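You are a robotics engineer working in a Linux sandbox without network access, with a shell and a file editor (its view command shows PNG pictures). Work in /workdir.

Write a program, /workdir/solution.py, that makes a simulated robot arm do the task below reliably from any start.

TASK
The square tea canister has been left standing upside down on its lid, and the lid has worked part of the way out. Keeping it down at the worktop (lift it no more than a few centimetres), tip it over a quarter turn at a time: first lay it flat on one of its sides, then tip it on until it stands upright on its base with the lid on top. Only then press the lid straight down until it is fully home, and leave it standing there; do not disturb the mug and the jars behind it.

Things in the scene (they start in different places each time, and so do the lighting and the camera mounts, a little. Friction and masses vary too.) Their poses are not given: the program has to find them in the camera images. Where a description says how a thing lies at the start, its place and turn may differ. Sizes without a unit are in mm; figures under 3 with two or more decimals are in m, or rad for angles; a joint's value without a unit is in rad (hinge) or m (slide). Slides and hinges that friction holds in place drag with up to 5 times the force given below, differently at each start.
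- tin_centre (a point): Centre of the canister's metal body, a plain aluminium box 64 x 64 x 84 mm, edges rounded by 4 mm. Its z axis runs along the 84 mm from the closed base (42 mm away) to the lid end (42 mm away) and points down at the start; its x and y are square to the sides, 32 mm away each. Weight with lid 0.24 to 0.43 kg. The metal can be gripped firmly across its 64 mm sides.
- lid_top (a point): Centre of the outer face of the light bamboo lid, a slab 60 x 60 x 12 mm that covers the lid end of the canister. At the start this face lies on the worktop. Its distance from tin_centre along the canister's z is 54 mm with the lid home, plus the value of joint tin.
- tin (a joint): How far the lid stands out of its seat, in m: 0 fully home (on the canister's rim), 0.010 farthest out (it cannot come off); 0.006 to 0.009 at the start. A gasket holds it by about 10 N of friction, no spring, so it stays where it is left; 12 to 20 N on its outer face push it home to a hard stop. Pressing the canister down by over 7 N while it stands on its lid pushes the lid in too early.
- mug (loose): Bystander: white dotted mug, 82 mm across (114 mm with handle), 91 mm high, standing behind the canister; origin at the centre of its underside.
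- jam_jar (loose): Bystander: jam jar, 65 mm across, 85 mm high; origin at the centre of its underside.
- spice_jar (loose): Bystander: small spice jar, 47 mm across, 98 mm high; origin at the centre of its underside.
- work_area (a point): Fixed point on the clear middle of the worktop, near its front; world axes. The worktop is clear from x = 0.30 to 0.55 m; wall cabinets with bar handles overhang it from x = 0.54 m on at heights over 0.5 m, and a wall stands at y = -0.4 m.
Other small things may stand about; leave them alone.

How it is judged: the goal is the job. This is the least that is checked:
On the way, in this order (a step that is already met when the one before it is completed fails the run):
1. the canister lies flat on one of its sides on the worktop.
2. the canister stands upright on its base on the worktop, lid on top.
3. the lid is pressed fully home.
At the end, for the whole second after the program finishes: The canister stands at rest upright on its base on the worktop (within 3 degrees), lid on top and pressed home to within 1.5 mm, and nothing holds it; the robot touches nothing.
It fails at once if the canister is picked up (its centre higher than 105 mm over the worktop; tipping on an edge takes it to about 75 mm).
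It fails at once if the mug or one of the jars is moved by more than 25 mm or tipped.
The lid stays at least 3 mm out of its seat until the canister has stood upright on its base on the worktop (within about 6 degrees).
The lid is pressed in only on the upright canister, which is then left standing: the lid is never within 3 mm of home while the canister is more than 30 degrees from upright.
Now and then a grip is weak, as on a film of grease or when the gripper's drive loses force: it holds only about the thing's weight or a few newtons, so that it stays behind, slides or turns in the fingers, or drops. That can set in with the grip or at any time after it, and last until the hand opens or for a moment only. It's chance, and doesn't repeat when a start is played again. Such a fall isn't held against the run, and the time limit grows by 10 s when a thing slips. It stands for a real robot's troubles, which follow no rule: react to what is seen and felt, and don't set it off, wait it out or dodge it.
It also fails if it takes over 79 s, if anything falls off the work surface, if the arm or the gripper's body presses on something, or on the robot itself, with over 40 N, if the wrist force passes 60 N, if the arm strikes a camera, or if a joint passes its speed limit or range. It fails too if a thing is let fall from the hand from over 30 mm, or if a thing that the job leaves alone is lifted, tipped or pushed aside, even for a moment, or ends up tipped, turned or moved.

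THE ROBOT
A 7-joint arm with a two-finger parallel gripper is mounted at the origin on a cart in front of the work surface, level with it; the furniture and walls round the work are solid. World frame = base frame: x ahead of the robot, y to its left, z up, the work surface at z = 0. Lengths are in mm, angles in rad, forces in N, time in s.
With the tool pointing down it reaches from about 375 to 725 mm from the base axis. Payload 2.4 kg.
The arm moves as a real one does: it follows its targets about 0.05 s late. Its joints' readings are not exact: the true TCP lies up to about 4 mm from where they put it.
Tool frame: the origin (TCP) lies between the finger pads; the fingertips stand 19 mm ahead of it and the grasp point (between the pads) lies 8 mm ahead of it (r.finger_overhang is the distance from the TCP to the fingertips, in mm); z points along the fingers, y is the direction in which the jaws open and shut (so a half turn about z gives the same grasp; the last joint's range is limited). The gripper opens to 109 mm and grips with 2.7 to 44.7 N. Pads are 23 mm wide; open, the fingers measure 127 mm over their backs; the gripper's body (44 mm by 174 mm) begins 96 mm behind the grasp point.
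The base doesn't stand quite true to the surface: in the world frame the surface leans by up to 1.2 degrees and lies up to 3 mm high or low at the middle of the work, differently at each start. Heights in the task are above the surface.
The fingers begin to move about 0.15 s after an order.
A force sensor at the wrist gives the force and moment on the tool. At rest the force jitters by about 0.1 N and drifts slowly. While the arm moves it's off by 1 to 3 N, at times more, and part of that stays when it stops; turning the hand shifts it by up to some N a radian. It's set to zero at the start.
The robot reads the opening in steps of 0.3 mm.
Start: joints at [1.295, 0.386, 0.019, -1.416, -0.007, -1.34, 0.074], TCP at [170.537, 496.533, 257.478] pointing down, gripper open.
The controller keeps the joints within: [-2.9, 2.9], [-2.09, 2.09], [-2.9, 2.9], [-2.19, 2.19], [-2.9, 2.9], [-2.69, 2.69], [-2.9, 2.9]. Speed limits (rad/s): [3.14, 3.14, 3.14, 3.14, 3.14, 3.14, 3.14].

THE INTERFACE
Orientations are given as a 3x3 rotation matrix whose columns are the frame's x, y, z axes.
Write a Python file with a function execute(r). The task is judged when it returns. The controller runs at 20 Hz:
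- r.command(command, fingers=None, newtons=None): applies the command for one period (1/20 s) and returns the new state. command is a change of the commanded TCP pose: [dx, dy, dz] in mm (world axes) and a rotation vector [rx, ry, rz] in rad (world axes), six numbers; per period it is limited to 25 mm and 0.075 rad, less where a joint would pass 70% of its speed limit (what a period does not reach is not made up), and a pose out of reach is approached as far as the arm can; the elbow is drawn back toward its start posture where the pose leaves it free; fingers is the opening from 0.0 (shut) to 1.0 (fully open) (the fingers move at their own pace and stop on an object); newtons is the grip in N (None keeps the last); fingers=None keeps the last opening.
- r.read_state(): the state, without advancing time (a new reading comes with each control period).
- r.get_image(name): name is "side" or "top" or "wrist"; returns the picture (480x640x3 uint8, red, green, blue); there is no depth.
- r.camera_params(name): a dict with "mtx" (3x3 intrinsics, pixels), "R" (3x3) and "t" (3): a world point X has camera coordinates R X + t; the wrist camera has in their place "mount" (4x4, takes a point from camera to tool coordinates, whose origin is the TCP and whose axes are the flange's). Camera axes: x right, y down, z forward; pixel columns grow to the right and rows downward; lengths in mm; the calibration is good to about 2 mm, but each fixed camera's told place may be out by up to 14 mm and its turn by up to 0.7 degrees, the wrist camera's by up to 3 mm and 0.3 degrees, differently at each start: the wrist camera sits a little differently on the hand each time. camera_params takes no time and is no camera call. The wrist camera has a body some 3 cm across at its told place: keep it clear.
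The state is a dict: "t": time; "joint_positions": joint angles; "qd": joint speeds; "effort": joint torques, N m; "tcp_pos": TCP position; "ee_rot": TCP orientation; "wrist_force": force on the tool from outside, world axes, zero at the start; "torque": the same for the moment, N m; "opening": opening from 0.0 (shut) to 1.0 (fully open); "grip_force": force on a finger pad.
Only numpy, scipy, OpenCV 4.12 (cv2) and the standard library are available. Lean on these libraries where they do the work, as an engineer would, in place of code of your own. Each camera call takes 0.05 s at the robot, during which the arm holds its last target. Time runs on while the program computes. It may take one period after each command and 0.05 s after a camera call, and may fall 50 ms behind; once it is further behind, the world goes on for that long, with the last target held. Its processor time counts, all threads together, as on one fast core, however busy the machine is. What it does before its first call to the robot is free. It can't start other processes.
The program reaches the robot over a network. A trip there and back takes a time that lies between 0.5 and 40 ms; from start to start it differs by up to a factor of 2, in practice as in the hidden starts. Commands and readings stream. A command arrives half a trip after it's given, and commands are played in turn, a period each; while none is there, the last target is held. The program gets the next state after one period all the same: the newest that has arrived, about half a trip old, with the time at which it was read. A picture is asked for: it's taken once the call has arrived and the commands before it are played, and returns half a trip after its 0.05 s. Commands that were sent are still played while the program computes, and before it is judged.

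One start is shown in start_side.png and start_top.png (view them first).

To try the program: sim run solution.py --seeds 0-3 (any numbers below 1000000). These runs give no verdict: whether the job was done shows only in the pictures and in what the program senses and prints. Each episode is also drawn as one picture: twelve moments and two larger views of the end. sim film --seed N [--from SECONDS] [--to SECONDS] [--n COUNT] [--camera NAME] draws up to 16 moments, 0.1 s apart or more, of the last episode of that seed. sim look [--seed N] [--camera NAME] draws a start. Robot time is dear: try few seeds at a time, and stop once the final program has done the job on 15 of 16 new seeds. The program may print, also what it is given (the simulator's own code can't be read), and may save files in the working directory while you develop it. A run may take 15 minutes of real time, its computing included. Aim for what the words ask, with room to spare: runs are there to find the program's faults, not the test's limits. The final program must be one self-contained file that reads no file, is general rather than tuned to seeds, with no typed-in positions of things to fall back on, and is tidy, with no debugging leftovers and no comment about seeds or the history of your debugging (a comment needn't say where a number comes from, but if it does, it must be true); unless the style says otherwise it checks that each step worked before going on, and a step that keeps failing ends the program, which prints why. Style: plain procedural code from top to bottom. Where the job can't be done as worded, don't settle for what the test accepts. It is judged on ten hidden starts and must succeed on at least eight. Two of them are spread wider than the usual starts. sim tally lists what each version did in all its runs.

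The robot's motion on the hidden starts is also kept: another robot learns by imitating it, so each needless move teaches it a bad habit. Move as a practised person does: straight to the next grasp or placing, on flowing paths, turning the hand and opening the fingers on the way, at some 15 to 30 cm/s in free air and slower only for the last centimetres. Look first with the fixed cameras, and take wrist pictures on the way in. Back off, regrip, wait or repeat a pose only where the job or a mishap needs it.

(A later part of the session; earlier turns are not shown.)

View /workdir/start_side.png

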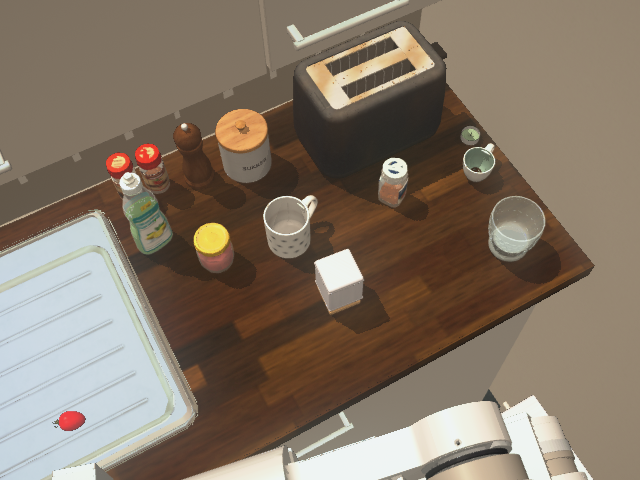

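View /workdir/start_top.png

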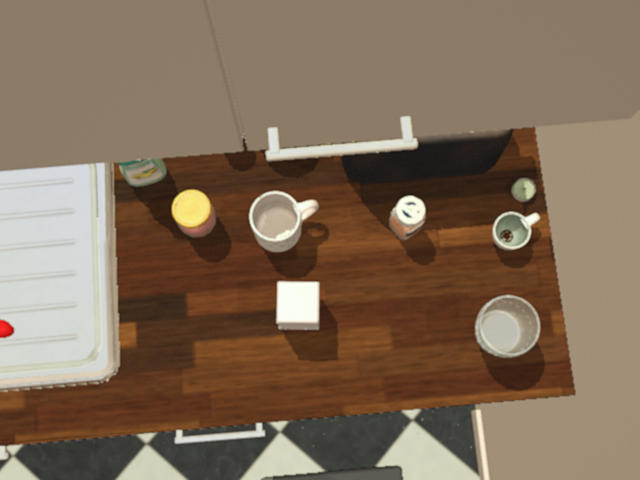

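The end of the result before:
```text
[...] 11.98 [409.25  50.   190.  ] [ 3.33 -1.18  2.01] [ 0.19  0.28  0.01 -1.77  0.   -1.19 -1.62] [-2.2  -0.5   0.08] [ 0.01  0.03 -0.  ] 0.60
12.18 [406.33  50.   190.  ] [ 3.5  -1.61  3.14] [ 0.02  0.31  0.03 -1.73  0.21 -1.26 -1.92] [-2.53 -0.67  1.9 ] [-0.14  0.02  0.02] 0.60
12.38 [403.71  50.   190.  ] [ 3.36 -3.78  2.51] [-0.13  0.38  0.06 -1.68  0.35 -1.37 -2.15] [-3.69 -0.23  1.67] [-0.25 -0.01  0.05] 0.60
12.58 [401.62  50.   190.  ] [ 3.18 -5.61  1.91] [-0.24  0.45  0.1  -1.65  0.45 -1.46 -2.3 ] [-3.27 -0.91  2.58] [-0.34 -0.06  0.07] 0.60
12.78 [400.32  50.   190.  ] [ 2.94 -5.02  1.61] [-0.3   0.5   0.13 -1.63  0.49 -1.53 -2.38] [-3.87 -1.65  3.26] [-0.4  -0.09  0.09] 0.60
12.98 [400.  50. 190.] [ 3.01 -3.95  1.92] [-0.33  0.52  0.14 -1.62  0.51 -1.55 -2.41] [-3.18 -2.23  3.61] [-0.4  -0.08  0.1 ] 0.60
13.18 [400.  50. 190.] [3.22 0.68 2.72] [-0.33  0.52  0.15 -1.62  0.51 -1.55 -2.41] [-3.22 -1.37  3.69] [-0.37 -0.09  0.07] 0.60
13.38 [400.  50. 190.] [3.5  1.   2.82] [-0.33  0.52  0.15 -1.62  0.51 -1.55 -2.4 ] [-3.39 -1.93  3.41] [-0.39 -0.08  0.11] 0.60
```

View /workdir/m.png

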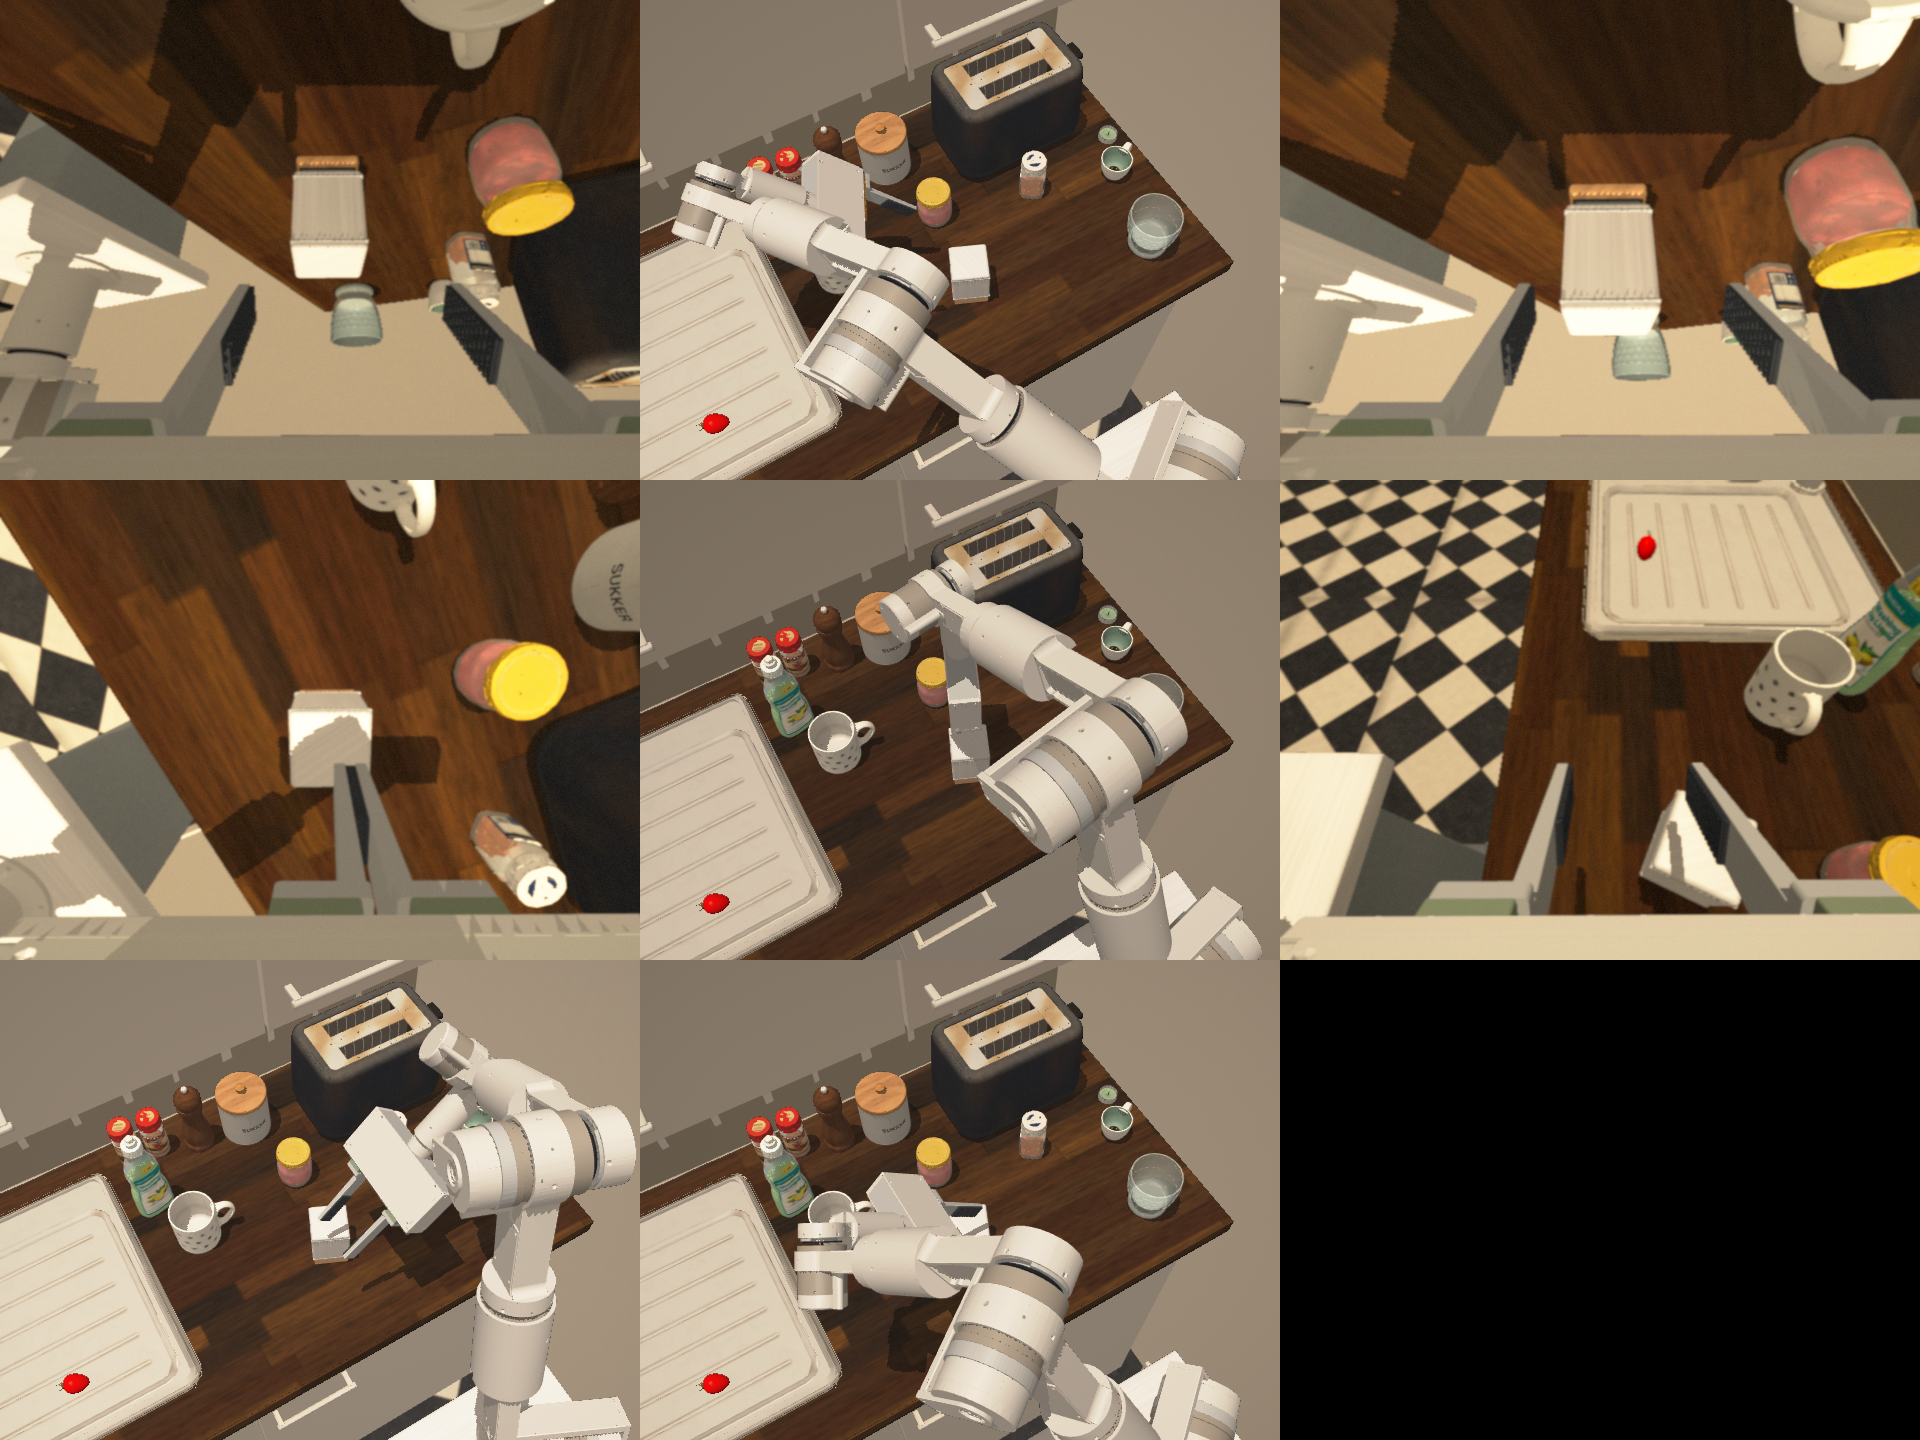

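```bash
cd /workdir; cat > kin.py <<'E'
import pickle,numpy as np,itertools
from scipy.spatial.transform import Rotation as Ro
np.set_printoptions(precision=2,suppress=True,linewidth=200)
L,I=pickle.load(open('d/k0.pkl','rb'))
Q=np.array([s['joint_positions'] for _,_,s in L]);P=np.array([s['tcp_pos'] for _,_,s in L]);R=np.array([s['ee_rot'] for _,_,s in L])
res=[]
for sg in itertools.product([1,-1],repeat=5):
    sg=(1,1)+sg; M=[np.tile(np.eye(3),(len(Q),1,1))]
    for i,a in enumerate('zyzyzyz'): M.append(M[-1]@Ro.from_euler(a,sg[i]*Q[:,i]).as_matrix())
    E=Ro.from_matrix(M[-1].transpose(0,2,1)@R); m=E.mean()
    res.append(((E*m.inv()).magnitude().mean(),sg,m.as_matrix(),M))
res.sort(key=lambda x:x[0]);e,sg,m,M=res[0];print(e,sg,m,res[1][0])
A=np.concatenate([M[0],M[1][:,:,:1],M[2][:,:,[0,2]],M[3][:,:,:1],M[4][:,:,[0,2]],M[5][:,:,:1],M[6][:,:,[0,2]],M[7][:,:,:2]],2)
x=np.linalg.lstsq(A.reshape(-1,A.shape[2]),P.ravel(),rcond=None)[0];print(x,np.abs(A@x-P).max())
A=np.stack([M[k][:,:,2] for k in (0,2,4,6)],2)
x=np.linalg.lstsq(A.reshape(-1,A.shape[2]),P.ravel(),rcond=None)[0];print(x,np.abs(A@x-P).max())
for (Pc,Rc,s) in L[:8]: print(s['t'],s['tcp_pos']-Pc)
for (Pc,Rc,s) in L[::8]: print(np.degrees(Ro.from_matrix(s['ee_rot']@Rc.T).as_rotvec()))
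E
python3 kin.py; for s in $(seq 8 23); do sim look --seed $s --camera top; done | tail -1; python3 -c "
import cv2,numpy as np
I=[cv2.imread(f'pics/look_{i}.png')[120:440,80:600] for i in range(10,26)]
cv2.imwrite('m.png',np.vstack([np.hstack(I[i:i+4]) for i in (0,4,8,12)]))"
```

View /workdir/m.png

```text
4.661367626087053e-16 (1, 1, 1, -1, 1, -1, 1) [[-1. -0.  0.]
 [ 0. -1.  0.]
 [ 0.  0.  1.]] 0.13882066062912313
[ 14.02  -6.99 274.42  33.91  35.01 449.18 -73.5   57.95 358.26  13.14 -22.37 298.39  18.74 -12.76] 25.121616035639818
[257.89 440.25 371.49 319.2 ] 36.351254826551404
0.1583 [-0.43  0.44  0.08]
0.2083 [-1.56  1.31  0.31]
0.2583 [-2.23  1.98  0.74]
0.3083 [-2.33  2.46  1.36]
0.3583 [-2.32  2.89  2.12]
0.4083 [-2.31  3.3   2.88]
0.4583 [-2.36  3.75  3.3 ]
0.5083 [-2.45  4.17  3.53]
[ 0.05 -0.02  0.01]
[ 0.75 -0.48  0.09]
[ 1.09 -0.54  0.11]
[ 1.26 -0.6   0.14]
[ 1.21 -0.55  0.14]
[ 0.94 -0.4  -0.01]
[ 0.28 -0.3  -0.1 ]
[ 0.11 -0.3   0.25]
[-0.02 -0.26  0.19]
[ 0.09 -0.37  0.08]
[-0.58  0.11  0.  ]
[-1.59  0.56 -0.02]
[-1.67  0.58 -0.14]
[-0.82  0.17 -0.57]
[ 0.15 -0.16  0.08]
[-0.42 -0.32 -0.44]
[-1.6   0.28 -1.22]
[-2.09  0.   -1.27]
[-1.32 -0.09 -1.18]
[ 0.11 -0.15 -0.07]
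[ 1.02  0.17 -0.4 ]
[ 2.45  0.16 -0.83]
[ 3.41  0.1  -0.26]
[ 3.18 -0.01 -0.32]
[ 1.97 -0.09 -0.29]
[ 0.2  -0.27 -0.1 ]
[ 0.09 -0.28 -0.01]
[-1.68 -0.7  -0.45]
[-2.63 -0.65 -0.78]
[-2.62 -0.85 -0.7 ]
[-1.99 -0.53 -0.75]
[-0.08  0.05 -0.46]
[ 0.27  0.04 -0.  ]
picture: /workdir/pics/look_25.png
```

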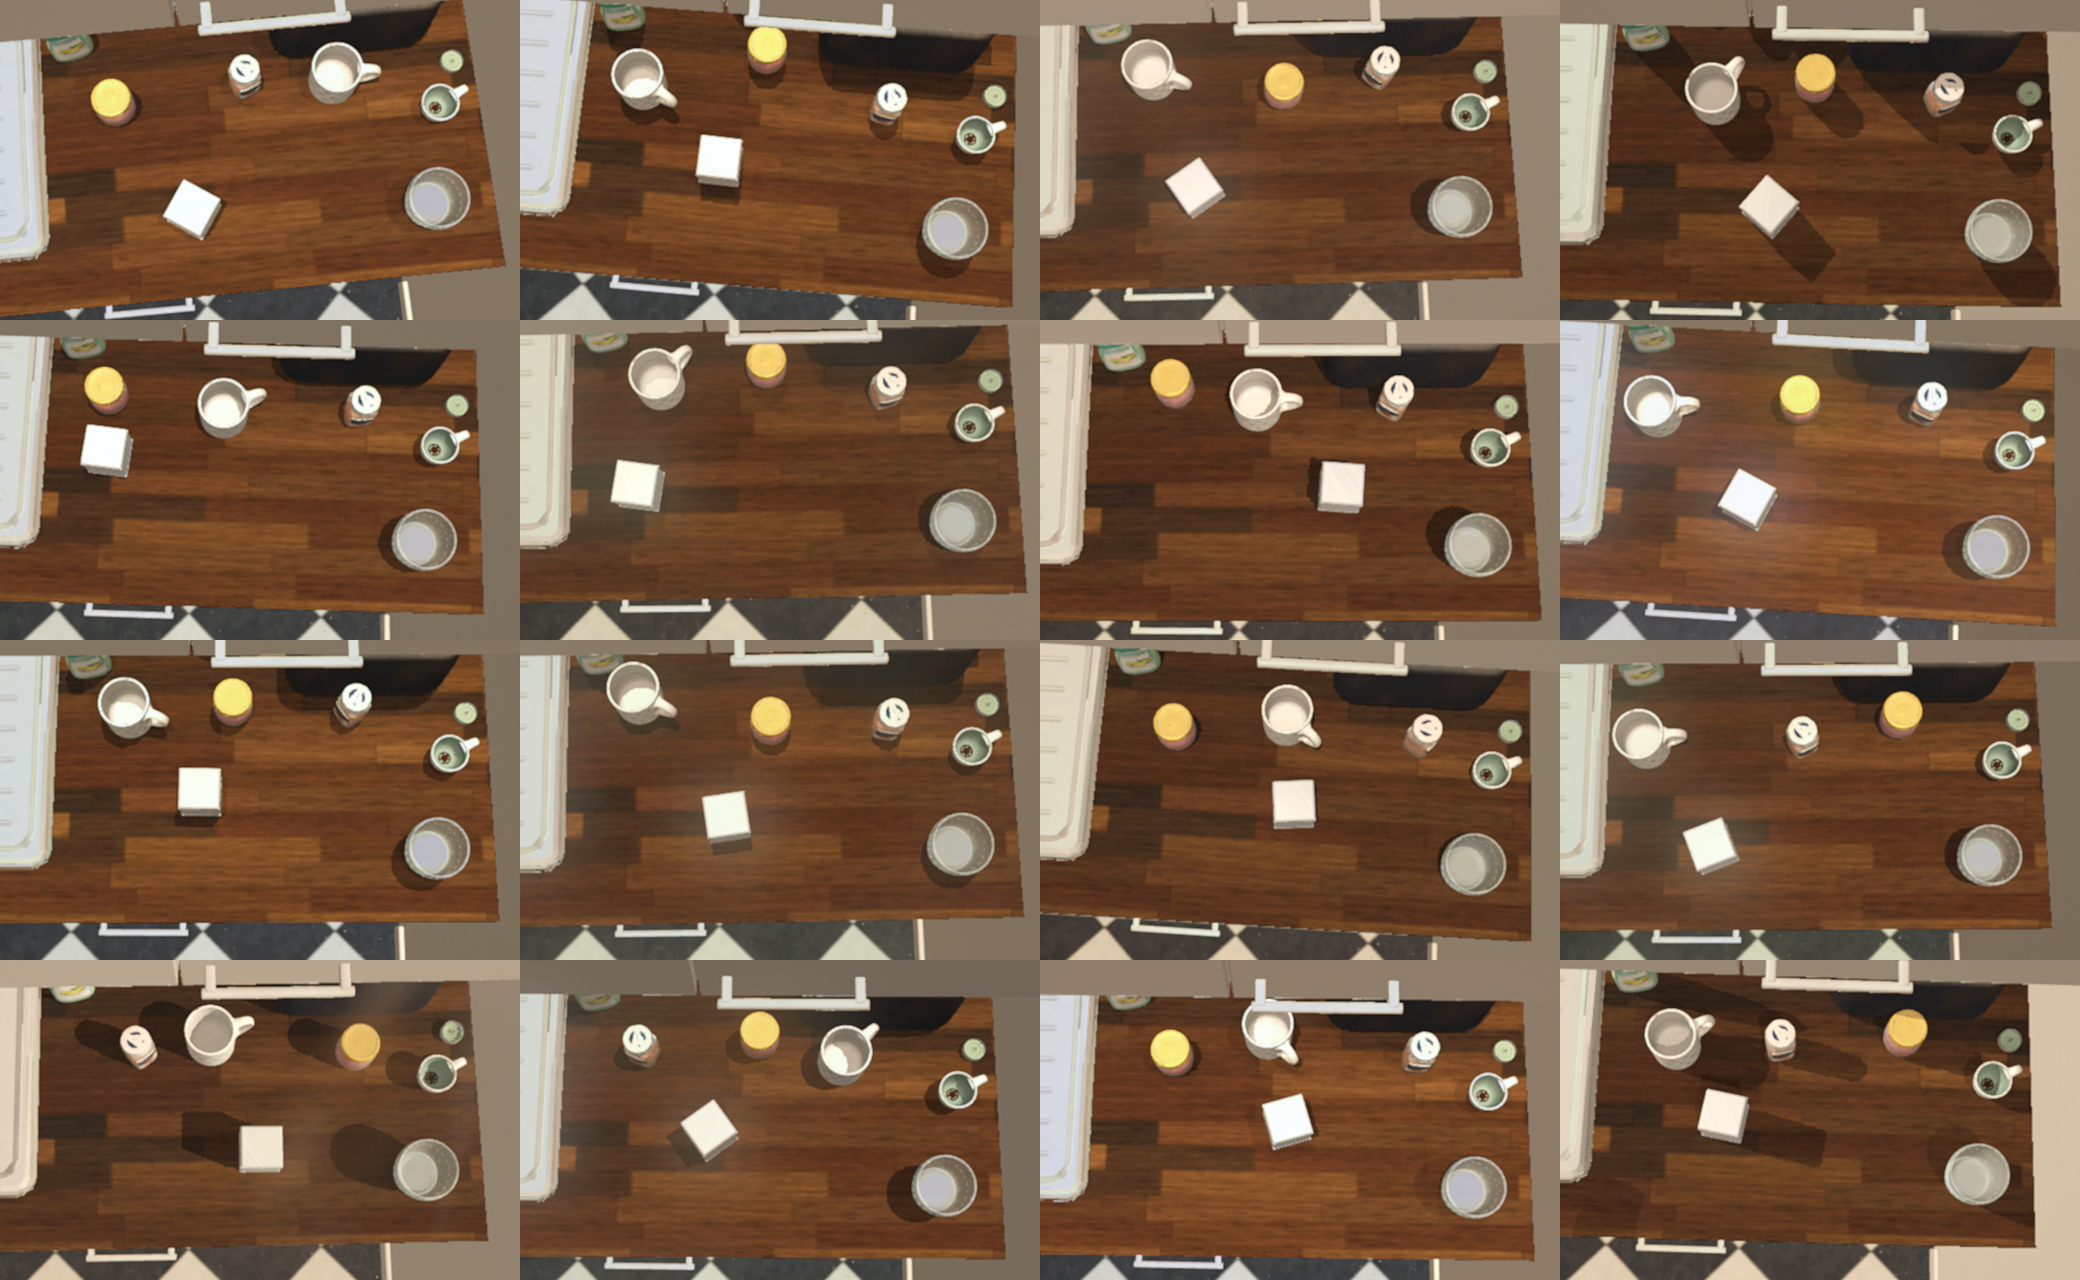

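```bash
cd /workdir; cat >> kin.py <<'E'
print('---')
A=np.concatenate([M[0][:,:,2:]]+[M[k][:,:,c] for k,c in ((1,[0,1]),(2,[0,2]),(3,[0,1]),(4,[0,2]),(5,[0,1]),(6,[0,2]),(7,[0,1]))],2)
x=np.linalg.lstsq(A.reshape(-1,A.shape[2]),P.ravel(),rcond=None)[0];print(x,np.abs(A@x-P).max())
E
python3 kin.py | tail -1; python3 -c "
import pickle,cv2,numpy as np
L,I=pickle.load(open('d/k0.pkl','rb'))
a=cv2.resize(I[4][1][140:400,180:520,::-1],None,fx=3,fy=3,interpolation=cv2.INTER_CUBIC)
b=cv2.resize(I[5][1][190:450,180:520,::-1],None,fx=3,fy=3,interpolation=cv2.INTER_CUBIC)
cv2.imwrite('m.png',np.hstack([a,b]))"
```

View /workdir/m.png

View /workdir/pics/film_3_0.png

```text
[225.71  -0.    63.68   0.   467.65  -0.   -63.23  -0.   356.     0.   -36.06  -0.   319.52   0.    -0.  ] 1.6768808563938364e-12
```

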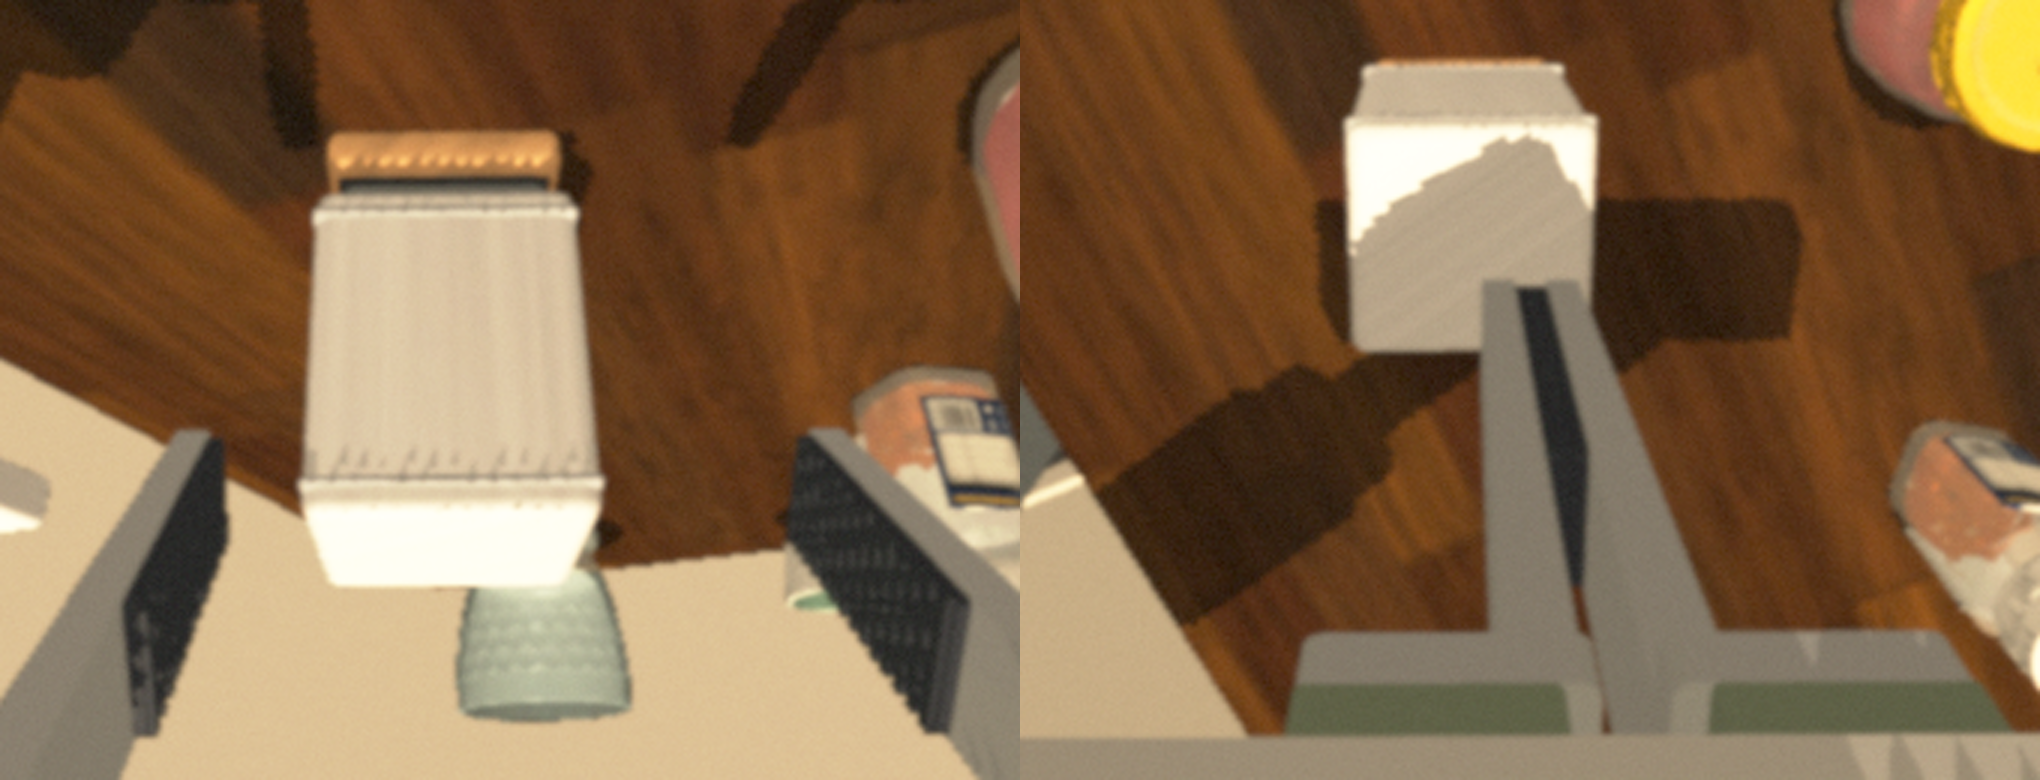

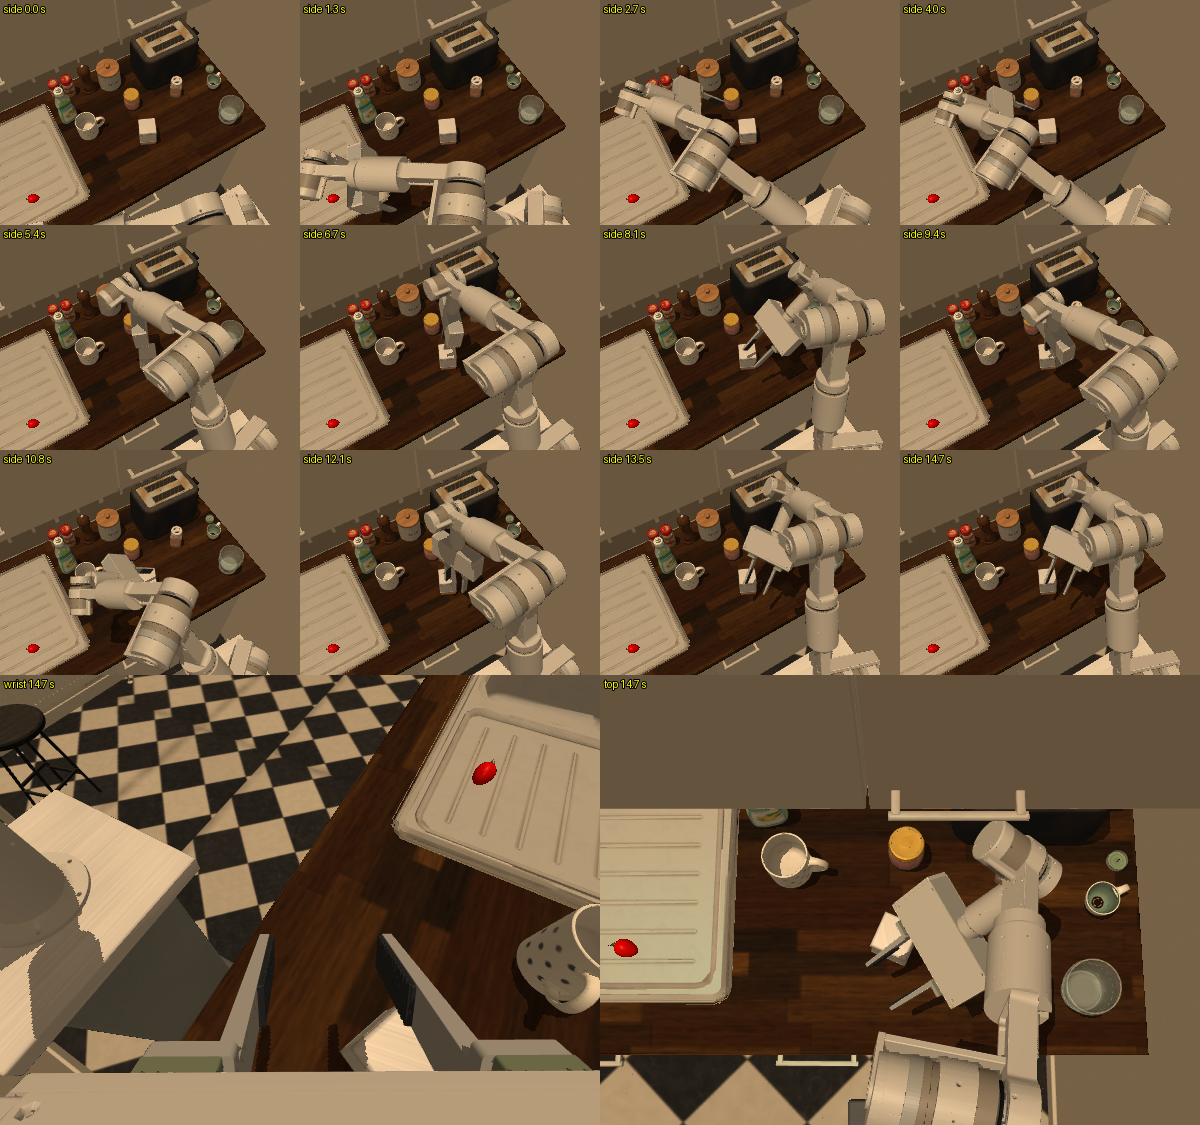

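```bash
cd /workdir; cat > shape.py <<'E'
import pickle,numpy as np,cv2
np.set_printoptions(precision=1,suppress=True,linewidth=200)
L,I=pickle.load(open('d/k0.pkl','rb'))
def cam(i):
    n,im,c,s=I[i];T=np.eye(4);T[:3,:3]=s['ee_rot'];T[:3,3]=s['tcp_pos']
    return c['mtx']@np.linalg.inv(T@c['mount'])[:3]
def tri(a,b):
    X=cv2.triangulatePoints(cam(4),cam(5),np.array([(a[0]+.5)/3-.5+180,(a[1]+.5)/3-.5+140]),np.array([(b[0]-1020+.5)/3-.5+180,(b[1]+.5)/3-.5+190]));return X[:3,0]/X[3,0]
pts=[tri((302,484),(1345,119)),tri((603,484),(1597,119)),tri((331,584),(1352,350)),tri((313,211),(1362,67)),tri((579,211),(1565,67))]
print(np.array(pts))
a=np.radians(-25);Rz=np.array([[np.cos(a),-np.sin(a),0],[np.sin(a),np.cos(a),0],[0,0,1]])
print((np.array(pts)-pts[0])@Rz)
# rectify the near face
o=(pts[0]+pts[1])/2;out=[]
for i in (4,2):
  for back in (0,2):
    A=np.zeros((4,3));A[:3,0]=Rz[:,0]/8;A[:3,1]=[0,0,-1/8];A[:3,2]=o-Rz[:,0]*40+[0,0,5]-Rz[:,1]*back;A[3,2]=1
    w=cv2.warpPerspective(I[i][1][...,::-1],cam(i)@A,(640,960),flags=cv2.WARP_INVERSE_MAP|cv2.INTER_CUBIC)
    for x in (-32,-30,30,32): cv2.line(w,(320+x*8,0),(320+x*8,960),(0,255,0))
    for z in (0,80,84,90,96,102,105): cv2.line(w,(0,40+z*8),(200,40+z*8),(0,255,0));cv2.putText(w,str(z),(0,40+z*8),0,.6,(255,255,255))
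    out.append(w)
cv2.imwrite('m.png',np.hstack(out[:3]))
E
python3 shape.py
```

View /workdir/m.png

```text
[[467.6  82.8 104.2]
 [526.1  55.4 104.5]
 [442.   25.8 110. ]
 [466.9  83.8  33.8]
 [526.6  55.8  34.2]]
[[  0.    0.    0. ]
 [ 64.6  -0.1   0.4]
 [  0.9 -62.5   5.8]
 [ -1.    0.6 -70.3]
 [ 64.8   0.5 -70. ]]
```

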